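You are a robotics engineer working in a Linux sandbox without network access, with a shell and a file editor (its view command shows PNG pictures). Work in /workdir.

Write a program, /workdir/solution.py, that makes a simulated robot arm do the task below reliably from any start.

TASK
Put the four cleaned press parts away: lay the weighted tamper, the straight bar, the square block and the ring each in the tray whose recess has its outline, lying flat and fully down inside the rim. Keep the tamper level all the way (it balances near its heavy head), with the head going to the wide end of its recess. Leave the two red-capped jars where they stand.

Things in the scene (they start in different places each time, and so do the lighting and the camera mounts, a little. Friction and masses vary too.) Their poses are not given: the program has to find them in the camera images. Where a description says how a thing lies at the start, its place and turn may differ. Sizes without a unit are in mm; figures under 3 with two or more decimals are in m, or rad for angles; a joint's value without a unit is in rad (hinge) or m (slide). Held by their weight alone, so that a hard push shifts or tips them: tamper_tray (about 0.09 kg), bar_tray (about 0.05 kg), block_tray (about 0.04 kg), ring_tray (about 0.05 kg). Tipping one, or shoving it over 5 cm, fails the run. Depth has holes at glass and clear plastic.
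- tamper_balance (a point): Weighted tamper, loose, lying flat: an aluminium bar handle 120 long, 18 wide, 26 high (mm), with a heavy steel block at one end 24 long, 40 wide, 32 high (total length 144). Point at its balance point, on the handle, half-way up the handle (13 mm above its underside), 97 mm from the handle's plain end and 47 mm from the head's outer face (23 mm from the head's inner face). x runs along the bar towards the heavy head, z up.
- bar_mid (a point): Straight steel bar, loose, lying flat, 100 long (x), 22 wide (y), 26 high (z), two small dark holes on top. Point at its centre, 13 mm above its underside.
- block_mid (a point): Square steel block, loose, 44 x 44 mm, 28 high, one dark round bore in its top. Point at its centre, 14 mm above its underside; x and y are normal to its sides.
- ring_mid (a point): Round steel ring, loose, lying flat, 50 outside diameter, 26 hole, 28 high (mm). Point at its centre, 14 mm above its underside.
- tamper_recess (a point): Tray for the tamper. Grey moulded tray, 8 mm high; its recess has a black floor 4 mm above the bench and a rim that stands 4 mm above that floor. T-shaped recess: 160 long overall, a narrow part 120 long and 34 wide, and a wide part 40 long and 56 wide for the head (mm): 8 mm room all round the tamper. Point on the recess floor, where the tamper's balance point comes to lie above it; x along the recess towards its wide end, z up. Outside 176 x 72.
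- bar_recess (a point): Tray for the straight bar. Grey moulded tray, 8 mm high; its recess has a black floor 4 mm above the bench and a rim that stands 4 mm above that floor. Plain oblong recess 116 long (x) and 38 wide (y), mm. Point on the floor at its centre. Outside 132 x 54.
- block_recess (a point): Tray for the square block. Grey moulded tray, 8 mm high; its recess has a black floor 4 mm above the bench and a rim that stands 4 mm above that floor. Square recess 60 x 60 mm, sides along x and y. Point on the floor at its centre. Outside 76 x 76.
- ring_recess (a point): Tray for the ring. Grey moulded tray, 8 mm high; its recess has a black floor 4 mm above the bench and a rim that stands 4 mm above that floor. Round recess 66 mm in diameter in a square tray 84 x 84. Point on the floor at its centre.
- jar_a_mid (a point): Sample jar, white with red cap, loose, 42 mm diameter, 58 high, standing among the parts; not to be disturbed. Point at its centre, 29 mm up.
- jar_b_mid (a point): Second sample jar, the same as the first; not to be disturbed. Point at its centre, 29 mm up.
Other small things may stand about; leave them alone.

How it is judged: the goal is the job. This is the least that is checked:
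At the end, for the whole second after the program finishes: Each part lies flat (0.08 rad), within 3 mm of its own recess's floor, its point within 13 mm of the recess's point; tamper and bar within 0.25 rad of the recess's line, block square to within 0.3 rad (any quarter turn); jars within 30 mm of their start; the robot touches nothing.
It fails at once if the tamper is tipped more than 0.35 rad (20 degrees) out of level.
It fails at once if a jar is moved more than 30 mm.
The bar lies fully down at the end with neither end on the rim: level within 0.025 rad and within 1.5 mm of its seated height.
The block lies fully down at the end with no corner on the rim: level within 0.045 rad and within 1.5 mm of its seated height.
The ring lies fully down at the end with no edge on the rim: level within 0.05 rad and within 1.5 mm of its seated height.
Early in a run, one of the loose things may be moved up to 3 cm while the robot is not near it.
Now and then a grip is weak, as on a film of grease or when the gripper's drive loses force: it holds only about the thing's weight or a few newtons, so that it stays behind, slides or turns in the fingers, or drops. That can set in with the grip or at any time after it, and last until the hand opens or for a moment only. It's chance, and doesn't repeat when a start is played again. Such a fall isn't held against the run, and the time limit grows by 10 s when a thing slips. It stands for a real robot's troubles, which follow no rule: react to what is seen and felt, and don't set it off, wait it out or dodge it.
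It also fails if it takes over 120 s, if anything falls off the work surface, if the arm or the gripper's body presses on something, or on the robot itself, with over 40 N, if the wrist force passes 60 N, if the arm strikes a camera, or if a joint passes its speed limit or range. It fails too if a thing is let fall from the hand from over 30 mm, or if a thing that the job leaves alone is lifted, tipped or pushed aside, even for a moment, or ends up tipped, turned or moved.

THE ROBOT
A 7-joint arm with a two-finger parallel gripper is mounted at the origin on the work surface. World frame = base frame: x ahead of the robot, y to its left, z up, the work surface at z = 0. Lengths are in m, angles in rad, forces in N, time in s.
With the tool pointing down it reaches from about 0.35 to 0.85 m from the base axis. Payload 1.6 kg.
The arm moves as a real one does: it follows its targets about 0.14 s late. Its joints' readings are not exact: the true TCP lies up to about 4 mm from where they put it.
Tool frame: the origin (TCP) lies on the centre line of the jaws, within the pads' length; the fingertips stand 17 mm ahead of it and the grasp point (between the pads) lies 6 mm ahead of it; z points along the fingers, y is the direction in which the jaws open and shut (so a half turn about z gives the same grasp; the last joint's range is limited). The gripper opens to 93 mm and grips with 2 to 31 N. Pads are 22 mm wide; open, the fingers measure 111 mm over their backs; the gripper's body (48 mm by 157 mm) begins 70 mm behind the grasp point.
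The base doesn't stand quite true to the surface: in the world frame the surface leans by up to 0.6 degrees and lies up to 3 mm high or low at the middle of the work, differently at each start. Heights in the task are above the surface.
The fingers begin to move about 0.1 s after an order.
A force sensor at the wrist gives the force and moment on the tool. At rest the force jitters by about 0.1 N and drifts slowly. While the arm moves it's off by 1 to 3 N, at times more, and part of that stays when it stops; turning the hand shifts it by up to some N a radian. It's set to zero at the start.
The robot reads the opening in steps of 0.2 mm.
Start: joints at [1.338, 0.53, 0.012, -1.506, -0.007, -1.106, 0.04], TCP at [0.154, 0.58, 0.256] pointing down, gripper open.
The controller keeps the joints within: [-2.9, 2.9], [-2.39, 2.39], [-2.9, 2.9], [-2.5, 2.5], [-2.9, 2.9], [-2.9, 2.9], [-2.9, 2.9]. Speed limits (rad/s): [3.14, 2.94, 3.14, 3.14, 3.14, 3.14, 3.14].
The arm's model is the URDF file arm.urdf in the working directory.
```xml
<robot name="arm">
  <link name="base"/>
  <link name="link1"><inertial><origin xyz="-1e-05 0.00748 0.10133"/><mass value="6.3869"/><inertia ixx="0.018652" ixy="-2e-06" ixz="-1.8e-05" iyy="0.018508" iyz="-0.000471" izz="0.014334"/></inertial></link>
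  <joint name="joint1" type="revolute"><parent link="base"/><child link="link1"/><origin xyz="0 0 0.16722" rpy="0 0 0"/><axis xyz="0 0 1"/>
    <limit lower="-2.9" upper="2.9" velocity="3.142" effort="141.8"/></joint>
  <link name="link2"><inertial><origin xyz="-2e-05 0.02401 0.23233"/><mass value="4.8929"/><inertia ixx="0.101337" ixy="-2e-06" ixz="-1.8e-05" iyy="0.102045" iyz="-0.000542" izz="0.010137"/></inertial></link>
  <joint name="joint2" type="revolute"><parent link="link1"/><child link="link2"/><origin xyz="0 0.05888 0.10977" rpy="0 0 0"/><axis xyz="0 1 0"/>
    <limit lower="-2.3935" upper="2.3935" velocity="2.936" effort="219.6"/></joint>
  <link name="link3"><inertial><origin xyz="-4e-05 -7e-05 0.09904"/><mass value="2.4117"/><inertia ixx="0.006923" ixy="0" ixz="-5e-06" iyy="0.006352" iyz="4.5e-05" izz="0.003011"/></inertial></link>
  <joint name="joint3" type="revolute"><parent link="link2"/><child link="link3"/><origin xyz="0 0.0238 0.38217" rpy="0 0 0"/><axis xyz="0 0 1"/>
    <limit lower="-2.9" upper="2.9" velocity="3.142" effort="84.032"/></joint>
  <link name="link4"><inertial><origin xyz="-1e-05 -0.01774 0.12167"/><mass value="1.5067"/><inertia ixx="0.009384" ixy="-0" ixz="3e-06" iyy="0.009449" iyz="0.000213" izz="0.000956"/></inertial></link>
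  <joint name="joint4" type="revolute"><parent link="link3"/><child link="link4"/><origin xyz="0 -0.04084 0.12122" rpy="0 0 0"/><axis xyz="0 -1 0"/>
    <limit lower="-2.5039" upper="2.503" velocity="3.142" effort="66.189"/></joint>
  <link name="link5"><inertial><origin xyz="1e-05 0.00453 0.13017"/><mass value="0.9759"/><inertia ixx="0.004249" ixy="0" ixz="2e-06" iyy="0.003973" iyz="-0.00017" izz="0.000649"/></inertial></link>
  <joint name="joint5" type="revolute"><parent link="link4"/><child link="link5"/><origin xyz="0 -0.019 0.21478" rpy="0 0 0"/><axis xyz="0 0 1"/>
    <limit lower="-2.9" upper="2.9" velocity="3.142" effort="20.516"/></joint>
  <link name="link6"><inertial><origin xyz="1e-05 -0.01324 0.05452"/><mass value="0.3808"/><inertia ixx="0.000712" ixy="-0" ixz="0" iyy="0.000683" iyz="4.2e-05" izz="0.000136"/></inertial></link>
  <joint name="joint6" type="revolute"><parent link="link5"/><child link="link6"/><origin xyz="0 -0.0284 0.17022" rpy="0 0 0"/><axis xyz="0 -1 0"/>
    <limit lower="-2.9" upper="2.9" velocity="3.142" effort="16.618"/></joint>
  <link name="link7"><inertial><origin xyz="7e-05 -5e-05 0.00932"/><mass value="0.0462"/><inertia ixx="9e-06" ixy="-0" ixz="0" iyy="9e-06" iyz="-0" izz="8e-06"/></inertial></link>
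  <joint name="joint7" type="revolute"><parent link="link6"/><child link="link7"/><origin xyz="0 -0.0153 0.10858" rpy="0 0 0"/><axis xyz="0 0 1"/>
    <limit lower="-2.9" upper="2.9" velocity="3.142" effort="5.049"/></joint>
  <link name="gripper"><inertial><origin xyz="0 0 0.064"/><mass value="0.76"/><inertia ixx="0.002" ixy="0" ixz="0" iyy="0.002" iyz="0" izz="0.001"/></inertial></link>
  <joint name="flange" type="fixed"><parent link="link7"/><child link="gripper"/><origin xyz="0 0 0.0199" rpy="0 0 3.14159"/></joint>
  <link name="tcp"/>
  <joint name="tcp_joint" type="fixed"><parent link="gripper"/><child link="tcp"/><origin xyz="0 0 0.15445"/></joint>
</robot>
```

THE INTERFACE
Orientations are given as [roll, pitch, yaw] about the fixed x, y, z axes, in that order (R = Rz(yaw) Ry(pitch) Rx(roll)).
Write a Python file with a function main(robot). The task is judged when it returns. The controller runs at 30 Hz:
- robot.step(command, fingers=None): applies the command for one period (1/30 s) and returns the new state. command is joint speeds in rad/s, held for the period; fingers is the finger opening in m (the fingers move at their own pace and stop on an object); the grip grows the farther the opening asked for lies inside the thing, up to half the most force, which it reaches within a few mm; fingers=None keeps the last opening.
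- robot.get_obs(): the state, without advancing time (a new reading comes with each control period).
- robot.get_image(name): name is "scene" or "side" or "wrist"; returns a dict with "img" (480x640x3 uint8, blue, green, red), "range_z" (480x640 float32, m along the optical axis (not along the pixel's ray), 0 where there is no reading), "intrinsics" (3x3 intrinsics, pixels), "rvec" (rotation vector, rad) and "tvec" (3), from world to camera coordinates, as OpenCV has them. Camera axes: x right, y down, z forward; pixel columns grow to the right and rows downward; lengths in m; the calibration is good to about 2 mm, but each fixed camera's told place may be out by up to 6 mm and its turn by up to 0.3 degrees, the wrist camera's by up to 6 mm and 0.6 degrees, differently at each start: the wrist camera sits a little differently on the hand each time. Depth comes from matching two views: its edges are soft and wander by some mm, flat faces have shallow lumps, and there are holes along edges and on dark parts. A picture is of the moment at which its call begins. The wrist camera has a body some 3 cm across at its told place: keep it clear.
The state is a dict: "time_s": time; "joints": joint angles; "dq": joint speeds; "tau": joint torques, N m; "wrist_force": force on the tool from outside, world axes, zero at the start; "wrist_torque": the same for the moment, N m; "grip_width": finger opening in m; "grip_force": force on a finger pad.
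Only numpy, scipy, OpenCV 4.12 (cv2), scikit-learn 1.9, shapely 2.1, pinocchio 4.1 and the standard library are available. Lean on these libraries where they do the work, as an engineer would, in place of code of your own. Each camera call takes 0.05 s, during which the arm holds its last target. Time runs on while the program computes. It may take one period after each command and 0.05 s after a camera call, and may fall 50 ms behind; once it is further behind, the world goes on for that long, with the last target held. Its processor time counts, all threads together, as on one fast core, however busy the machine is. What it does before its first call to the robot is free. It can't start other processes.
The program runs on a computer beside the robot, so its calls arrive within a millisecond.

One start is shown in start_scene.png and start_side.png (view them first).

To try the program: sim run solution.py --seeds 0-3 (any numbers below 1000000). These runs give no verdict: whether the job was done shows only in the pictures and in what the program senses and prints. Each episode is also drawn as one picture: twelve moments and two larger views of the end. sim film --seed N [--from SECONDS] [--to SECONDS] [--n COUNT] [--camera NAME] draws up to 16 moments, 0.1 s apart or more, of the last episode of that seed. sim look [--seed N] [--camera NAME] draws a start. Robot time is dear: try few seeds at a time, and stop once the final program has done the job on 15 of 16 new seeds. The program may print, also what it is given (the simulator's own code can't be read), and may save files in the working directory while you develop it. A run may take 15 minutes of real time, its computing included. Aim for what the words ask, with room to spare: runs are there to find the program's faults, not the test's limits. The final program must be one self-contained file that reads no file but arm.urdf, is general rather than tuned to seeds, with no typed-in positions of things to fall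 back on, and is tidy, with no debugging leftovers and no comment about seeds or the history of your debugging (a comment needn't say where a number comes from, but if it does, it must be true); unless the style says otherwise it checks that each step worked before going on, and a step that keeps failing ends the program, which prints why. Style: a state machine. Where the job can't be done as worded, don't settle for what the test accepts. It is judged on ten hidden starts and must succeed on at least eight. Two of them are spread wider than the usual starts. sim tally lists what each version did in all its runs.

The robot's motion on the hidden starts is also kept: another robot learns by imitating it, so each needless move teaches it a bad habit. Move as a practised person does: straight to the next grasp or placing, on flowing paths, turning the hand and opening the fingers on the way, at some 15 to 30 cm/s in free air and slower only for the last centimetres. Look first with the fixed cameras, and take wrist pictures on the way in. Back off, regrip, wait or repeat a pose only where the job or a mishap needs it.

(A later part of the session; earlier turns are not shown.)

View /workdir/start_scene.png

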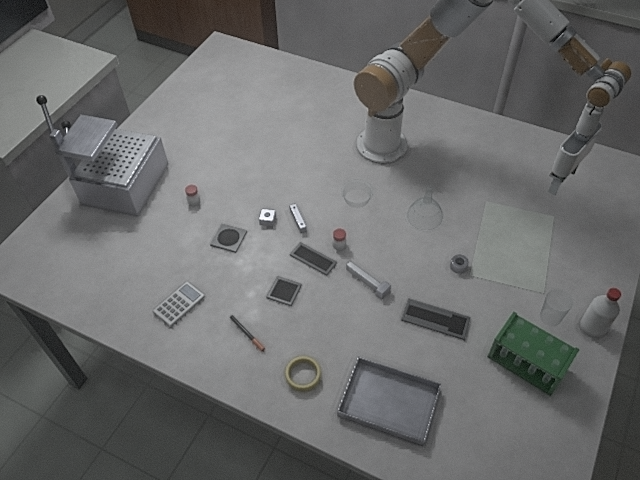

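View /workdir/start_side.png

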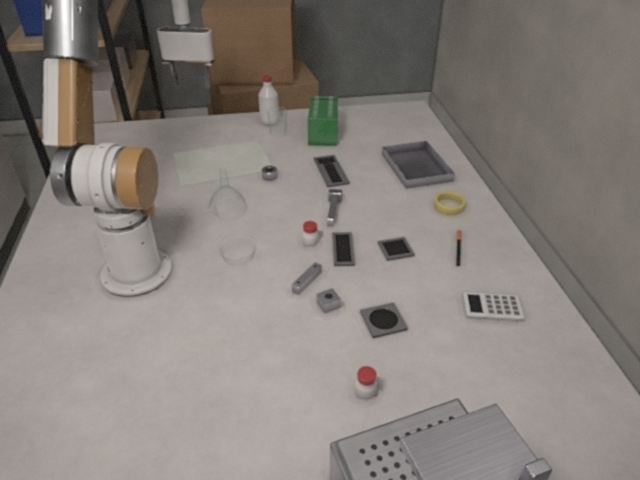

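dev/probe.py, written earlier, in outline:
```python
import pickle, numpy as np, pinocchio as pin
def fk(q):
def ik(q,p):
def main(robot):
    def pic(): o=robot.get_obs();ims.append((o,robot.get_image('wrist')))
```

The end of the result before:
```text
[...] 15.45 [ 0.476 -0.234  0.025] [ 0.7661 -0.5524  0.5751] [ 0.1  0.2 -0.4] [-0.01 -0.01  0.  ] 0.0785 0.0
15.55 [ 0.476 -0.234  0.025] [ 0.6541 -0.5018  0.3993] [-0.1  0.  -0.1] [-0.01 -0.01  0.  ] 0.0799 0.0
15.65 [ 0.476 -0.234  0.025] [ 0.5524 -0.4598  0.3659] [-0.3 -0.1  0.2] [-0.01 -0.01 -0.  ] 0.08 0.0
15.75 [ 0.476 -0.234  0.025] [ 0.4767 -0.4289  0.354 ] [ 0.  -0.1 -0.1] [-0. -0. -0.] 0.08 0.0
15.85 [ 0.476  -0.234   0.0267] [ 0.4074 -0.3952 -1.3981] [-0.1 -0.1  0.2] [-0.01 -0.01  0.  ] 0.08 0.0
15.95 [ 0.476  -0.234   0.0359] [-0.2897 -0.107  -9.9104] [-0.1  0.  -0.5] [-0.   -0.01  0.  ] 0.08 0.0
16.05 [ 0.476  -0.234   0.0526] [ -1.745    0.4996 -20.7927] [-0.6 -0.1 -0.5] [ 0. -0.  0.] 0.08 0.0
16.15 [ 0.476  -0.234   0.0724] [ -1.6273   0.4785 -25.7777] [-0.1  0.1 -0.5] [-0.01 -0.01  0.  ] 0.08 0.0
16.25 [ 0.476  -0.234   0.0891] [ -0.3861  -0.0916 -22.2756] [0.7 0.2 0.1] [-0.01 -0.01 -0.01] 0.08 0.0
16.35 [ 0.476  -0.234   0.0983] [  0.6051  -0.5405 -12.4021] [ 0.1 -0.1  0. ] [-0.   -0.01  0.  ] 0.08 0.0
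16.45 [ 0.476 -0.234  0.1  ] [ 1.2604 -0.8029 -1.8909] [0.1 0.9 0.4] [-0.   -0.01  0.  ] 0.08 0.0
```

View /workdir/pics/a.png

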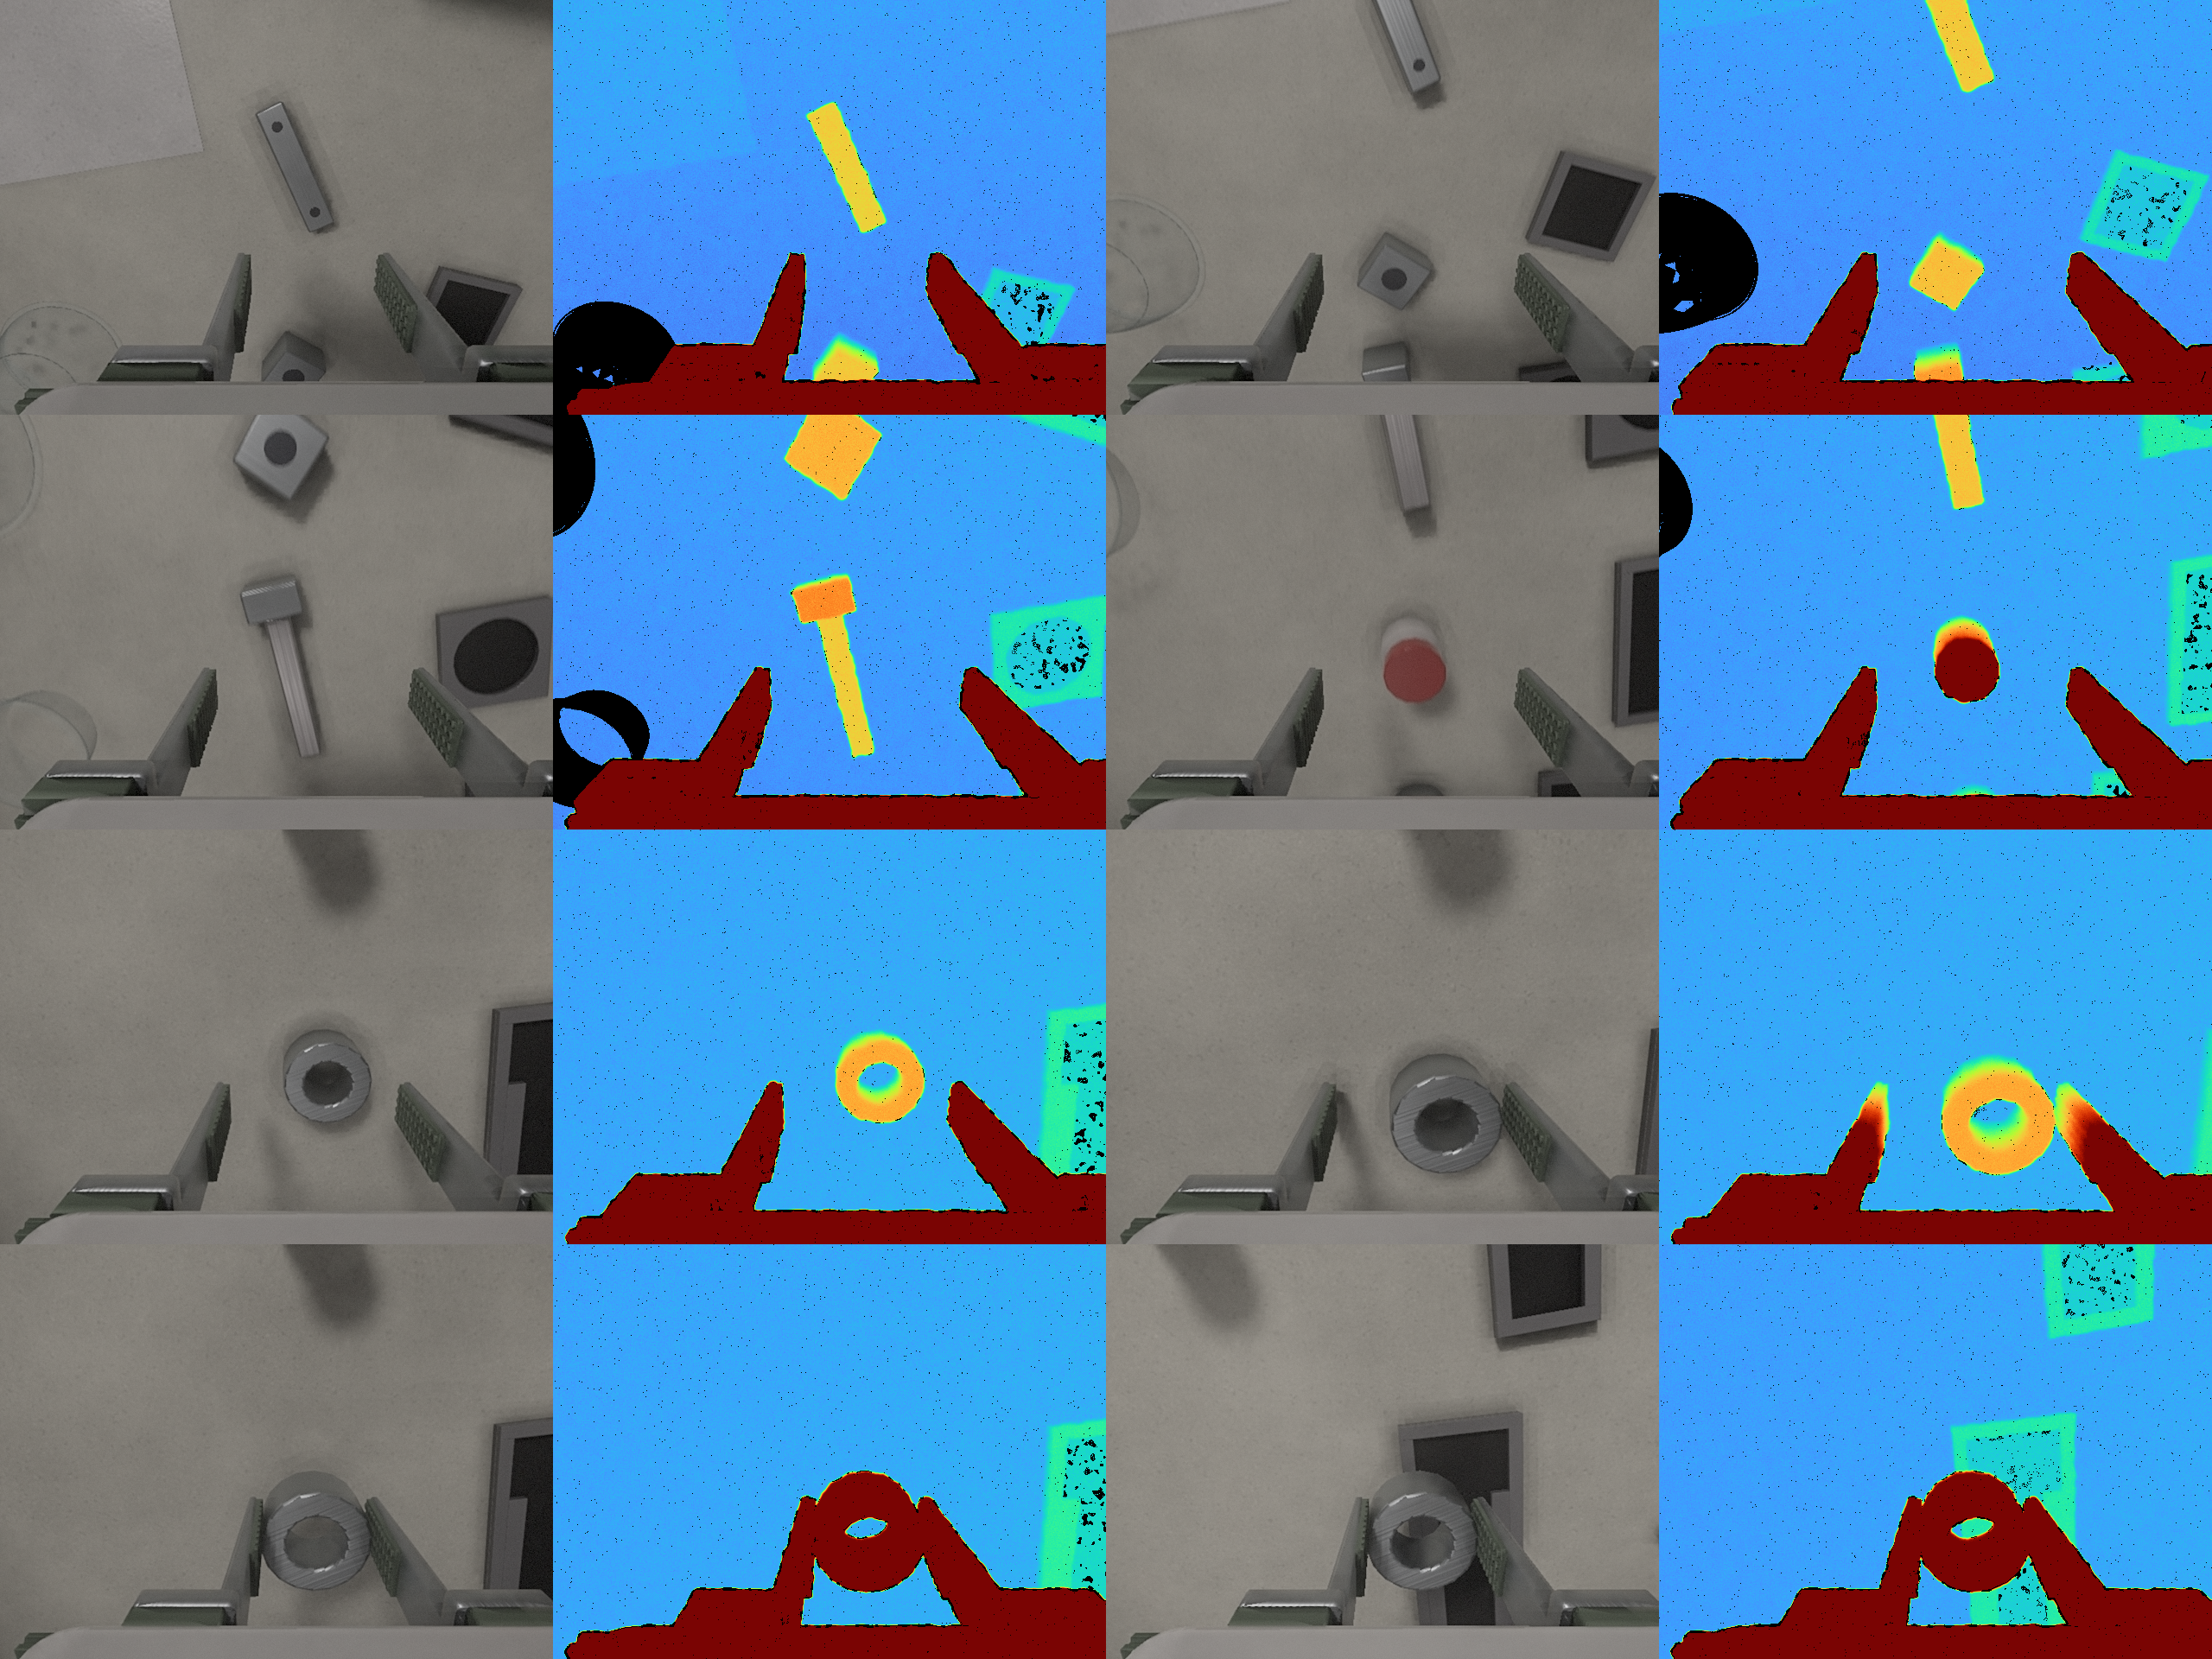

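```bash
cd /workdir; cat > dev/v4.py <<'E'
import pickle,numpy as np,cv2,sys
sys.path.insert(0,'dev');from probe import fk
np.set_printoptions(precision=2,suppress=True,linewidth=170)
C=np.zeros((900,2000,3),'u1')
for s in range(12):
    d=pickle.load(open(f'data/start{s}.pkl','rb'));M=fk(d['obs']['joints'])
    for im in d['wrist'][:2]:
        K=im['intrinsics'];R=cv2.Rodrigues(np.array(im['rvec']))[0];t=np.array(im['tvec']).ravel()
        v,u=np.mgrid[:480,:640];z=im['range_z']
        W=((np.stack([(u-K[0,2])/K[0,0]*z,(v-K[1,2])/K[1,1]*z,z],-1)-t)@R)
        P=(W-M.translation)@M.rotation*1e3
        zm=cv2.medianBlur(z,3);ok=(z>0)&(cv2.dilate(zm,np.ones((3,3)))-cv2.erode(zm,np.ones((3,3)))<.006)
        Q=P[ok&(z<.22)];o=[]
        for sg in (-1,1):
            F=Q[(Q[:,1]*sg>0)&(Q[:,2]>-15)];tip=np.percentile(F[:,2],99.5);G=F[(F[:,2]<tip-4)&(F[:,2]>tip-22)]
            fx=np.percentile(G[:,0],90);H=G[(G[:,0]<fx-5)&(G[:,0]>fx-18)]
            o.append([fx,np.median(H[:,1]),tip])
        o=np.array(o);B=W[ok&(abs(W[...,2])<.02)][::7];p=np.linalg.lstsq(np.c_[B[:,:2]-B[:,:2].mean(0),np.ones(len(B))],B[:,2],rcond=None)[0]
        print(s,o.mean(0),o[1]-o[0],'body',np.median(P[465:475,250:400][ok[465:475,250:400]],0),'plane',p*1e3)
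    if s<3:
        for a,b,ox in((1,2,600),(0,2,1500)):
            x=(Q[:,a]*6+ox).astype(int);y=(Q[:,b]*6+650).astype(int);k=(x>=0)&(x<2000)&(y>=0)&(y<900);C[y[k],x[k],s]=255
cv2.imwrite('pics/a.png',C)
E
python3 dev/v4.py
```

View /workdir/pics/a.png

```text
0 [ 6.09  2.82 12.12] [ 0.03 93.9   0.09] body [ 18.5  -13.01 -79.76] plane [-7.64 11.79  9.32]
0 [ 6.09  2.93 11.1 ] [ 0.09 93.54  1.56] body [ 18.49 -13.01 -79.72] plane [-7.69 11.76  9.31]
1 [ 6.82 -3.   12.89] [ 0.14 93.96 -1.25] body [ 19.2  -12.93 -80.33] plane [-10.33   3.97   3.91]
1 [ 6.81 -2.93 13.31] [ 0.11 93.84 -0.66] body [ 19.19 -12.93 -80.39] plane [-10.37   3.91   3.92]
2 [ 5.36  1.69 13.45] [-0.99 93.12 -0.17] body [ 17.45 -12.99 -78.72] plane [ 7.51 12.26  5.4 ]
2 [ 5.31  1.64 13.23] [-0.83 92.92  0.22] body [ 17.44 -12.82 -78.74] plane [ 7.49 12.25  5.41]
3 [ 9.64  1.21 11.86] [-0.11 93.42  4.63] body [ 22.21 -12.88 -83.15] plane [ 5.71  7.9  -0.31]
3 [ 9.83  1.27 10.34] [-0.19 93.64  0.54] body [ 22.23 -13.03 -83.12] plane [ 5.65  7.84 -0.3 ]
4 [10.34  1.15 17.64] [ 0.53 93.56  0.37] body [ 22.92 -13.03 -83.82] plane [-7.12  1.6   0.59]
4 [10.22  1.1  17.26] [ 0.38 93.59  1.15] body [ 22.91 -13.04 -83.75] plane [-7.11  1.58  0.59]
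5 [13.37  2.5  15.5 ] [-0.88 93.14  0.67] body [ 25.98 -12.91 -86.59] plane [ 2.12 14.22  3.76]
5 [13.44  2.38 14.91] [-0.81 93.1  -0.24] body [ 25.99 -12.91 -86.58] plane [ 2.21 14.14  3.77]
6 [9.67 2.78 8.87] [-0.35 93.01  0.44] body [ 21.92 -12.95 -82.85] plane [-10.08   5.81  13.49]
6 [9.71 2.75 8.54] [-0.16 93.22 -1.4 ] body [ 21.91 -12.88 -82.84] plane [-10.19   5.92  13.49]
7 [ 9.3  -0.62 11.81] [ 0.58 93.8   1.04] body [ 21.89 -12.87 -82.83] plane [5.92 7.82 7.23]
7 [ 9.12 -0.65 12.09] [ 0.61 93.83 -1.22] body [ 21.87 -13.03 -82.84] plane [5.86 7.88 7.23]
8 [ 7.95 -1.04 12.9 ] [-0.86 93.52  1.32] body [ 20.22 -13.   -81.32] plane [2.29 2.24 3.15]
8 [ 7.95 -1.15 11.81] [-0.61 93.52 -0.47] body [ 20.24 -13.   -81.3 ] plane [2.3  2.3  3.15]
9 [ 9.52  3.51 10.9 ] [-0.47 93.26 -0.26] body [ 21.29 -12.86 -82.3 ] plane [-2.35  8.32  3.03]
9 [ 9.6   3.38 11.57] [-0.3  93.66  1.24] body [ 21.27 -12.94 -82.26] plane [-2.35  8.29  3.04]
10 [ 6.21 -2.92 15.51] [ 0.07 93.01  0.57] body [ 18.31 -13.   -79.54] plane [-10.69  11.28   6.46]
10 [ 6.07 -2.79 15.33] [-0.05 92.98 -0.18] body [ 18.33 -12.84 -79.56] plane [-10.74  11.21   6.46]
11 [ 4.72  2.61 14.77] [-0.2  93.49  0.72] body [ 17.08 -12.82 -78.4 ] plane [12.76 -1.08 -5.89]
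11 [ 4.67  2.64 14.68] [-0.3  93.61  1.2 ] body [ 17.06 -12.91 -78.4 ] plane [12.75 -1.03 -5.88]
```

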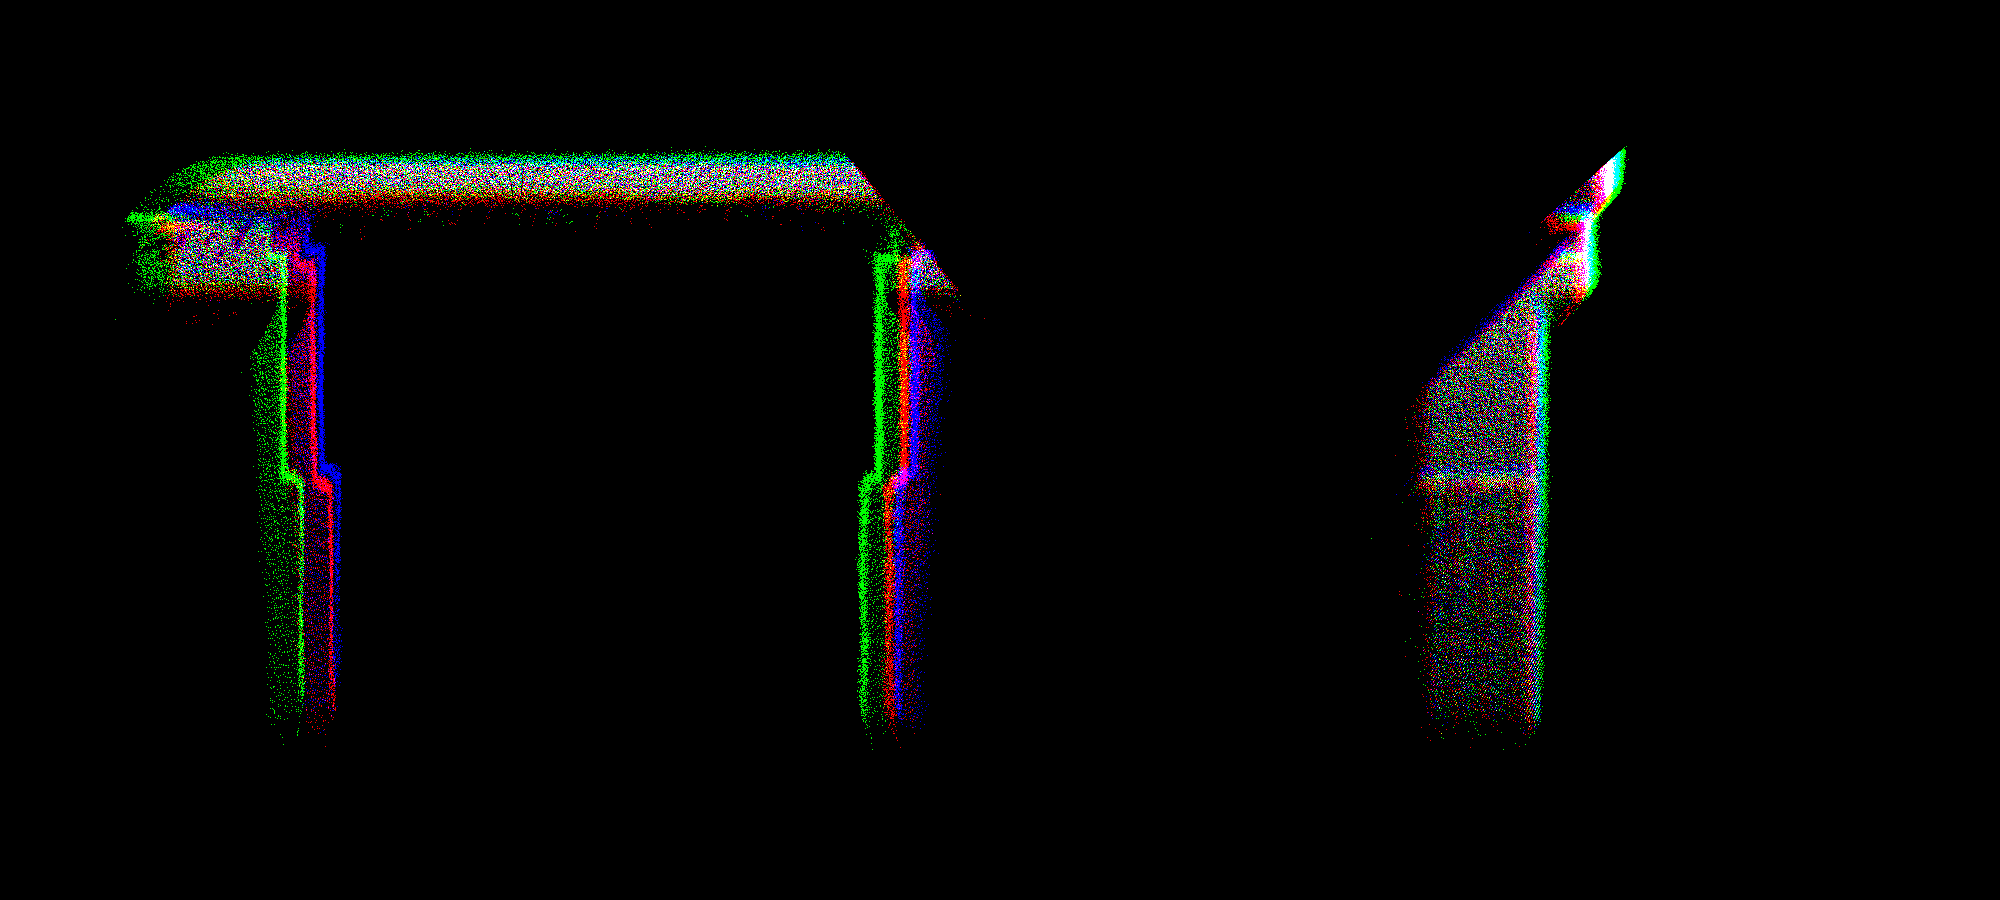

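```bash
cd /workdir; cat > dev/v5.py <<'E'
import pickle,numpy as np,cv2,sys
sys.path.insert(0,'dev');from probe import fk
np.set_printoptions(precision=2,suppress=True,linewidth=170)
for s in range(12):
    d=pickle.load(open(f'data/start{s}.pkl','rb'));M=fk(d['obs']['joints']);row=[]
    for im in d['wrist']:
        K=im['intrinsics'];R=cv2.Rodrigues(np.array(im['rvec']))[0];t=np.array(im['tvec']).ravel()
        v,u=np.mgrid[:480,:640];z=cv2.medianBlur(im['range_z'],3)
        W=((np.stack([(u-K[0,2])/K[0,0]*z,(v-K[1,2])/K[1,1]*z,z],-1)-t)@R)
        P=(W-M.translation)@M.rotation*1e3;c=(-R.T@t-M.translation)@M.rotation*1e3
        Q=P[(z>0)&(z<.25)];o=[]
        for sg in (-1,1):
            F=Q[Q[:,1]*sg>0];G=F[(F[:,2]<4)&(F[:,2]>-18)]
            fx=np.percentile(G[:,0],90);H=G[(G[:,0]<fx-4)&(G[:,0]>fx-15)];y=np.median(H[:,1])
            I=F[(F[:,0]<fx-3)&(F[:,0]>fx-15)&(abs(F[:,2]+28)<12)&(abs(F[:,1]-y)<5)]
            step=np.sort(I[:,2])[((I[:,1]-y)*sg>1.4).sum()]
            r=F-c;zz=c[2]+r[:,2]*(fx-c[0])/r[:,0];tip=np.sort(zz)[-10]
            o.append([fx,np.percentile(G[:,0],2)-fx,y,step,tip-step])
        row.append(np.mean(o,0))
    print(s,*row)
E
python3 dev/v5.py
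```

```text
0 [  6.13 -22.19   2.84 -29.85  41.91] [  6.13 -23.07   2.96 -29.82  42.34] [  6.2  -25.67   2.85 -29.79  41.7 ]
1 [  6.89 -22.53  -3.04 -28.79  41.15] [  6.87 -24.57  -2.97 -28.77  42.11] [  6.88 -22.71  -2.95 -28.68  41.99]
2 [  5.28 -22.27   1.64 -27.95  42.24] [  5.28 -22.5    1.7  -28.    41.83] [  5.26 -25.97   1.73 -28.    41.86]
3 [  9.69 -20.65   1.29 -30.44  41.15] [  9.85 -21.61   1.28 -30.55  40.92] [  9.73 -22.6    1.29 -30.62  42.66]
4 [ 10.44 -22.26   1.16 -23.1   40.52] [ 10.43 -21.67   1.07 -23.04  40.46] [ 10.34 -22.27   1.2  -23.2   41.34]
5 [ 13.56 -25.7    2.47 -25.59  41.52] [ 13.56 -21.03   2.37 -25.56  41.5 ] [ 13.6  -22.27   2.49 -25.62  41.46]
6 [  9.63 -22.74   2.73 -32.76  41.78] [  9.65 -31.46   2.74 -32.78  41.3 ] [  9.76 -22.05   2.74 -32.75  41.49]
7 [  9.3  -29.41  -0.69 -29.58  41.13] [  9.13 -23.01  -0.75 -29.66  42.53] [  9.16 -23.24  -0.76 -29.6   42.88]
8 [  7.9  -22.79  -0.96 -29.35  41.51] [  7.86 -24.12  -1.13 -29.43  42.15] [  7.94 -33.92  -1.18 -29.42  41.5 ]
9 [  9.42 -24.3    3.46 -29.73  43.39] [  9.61 -27.66   3.39 -29.79  41.61] [  9.62 -22.75   3.41 -29.69  41.49]
10 [  6.28 -20.67  -2.79 -25.54  39.17] [  6.35 -23.99  -2.76 -25.51  39.45] [  6.29 -26.86  -2.8  -25.45  39.99]
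11 [  4.66 -25.87   2.62 -26.54  41.62] [  4.65 -27.55   2.54 -26.45  41.1 ] [  4.72 -31.48   2.58 -26.45  40.95]
```

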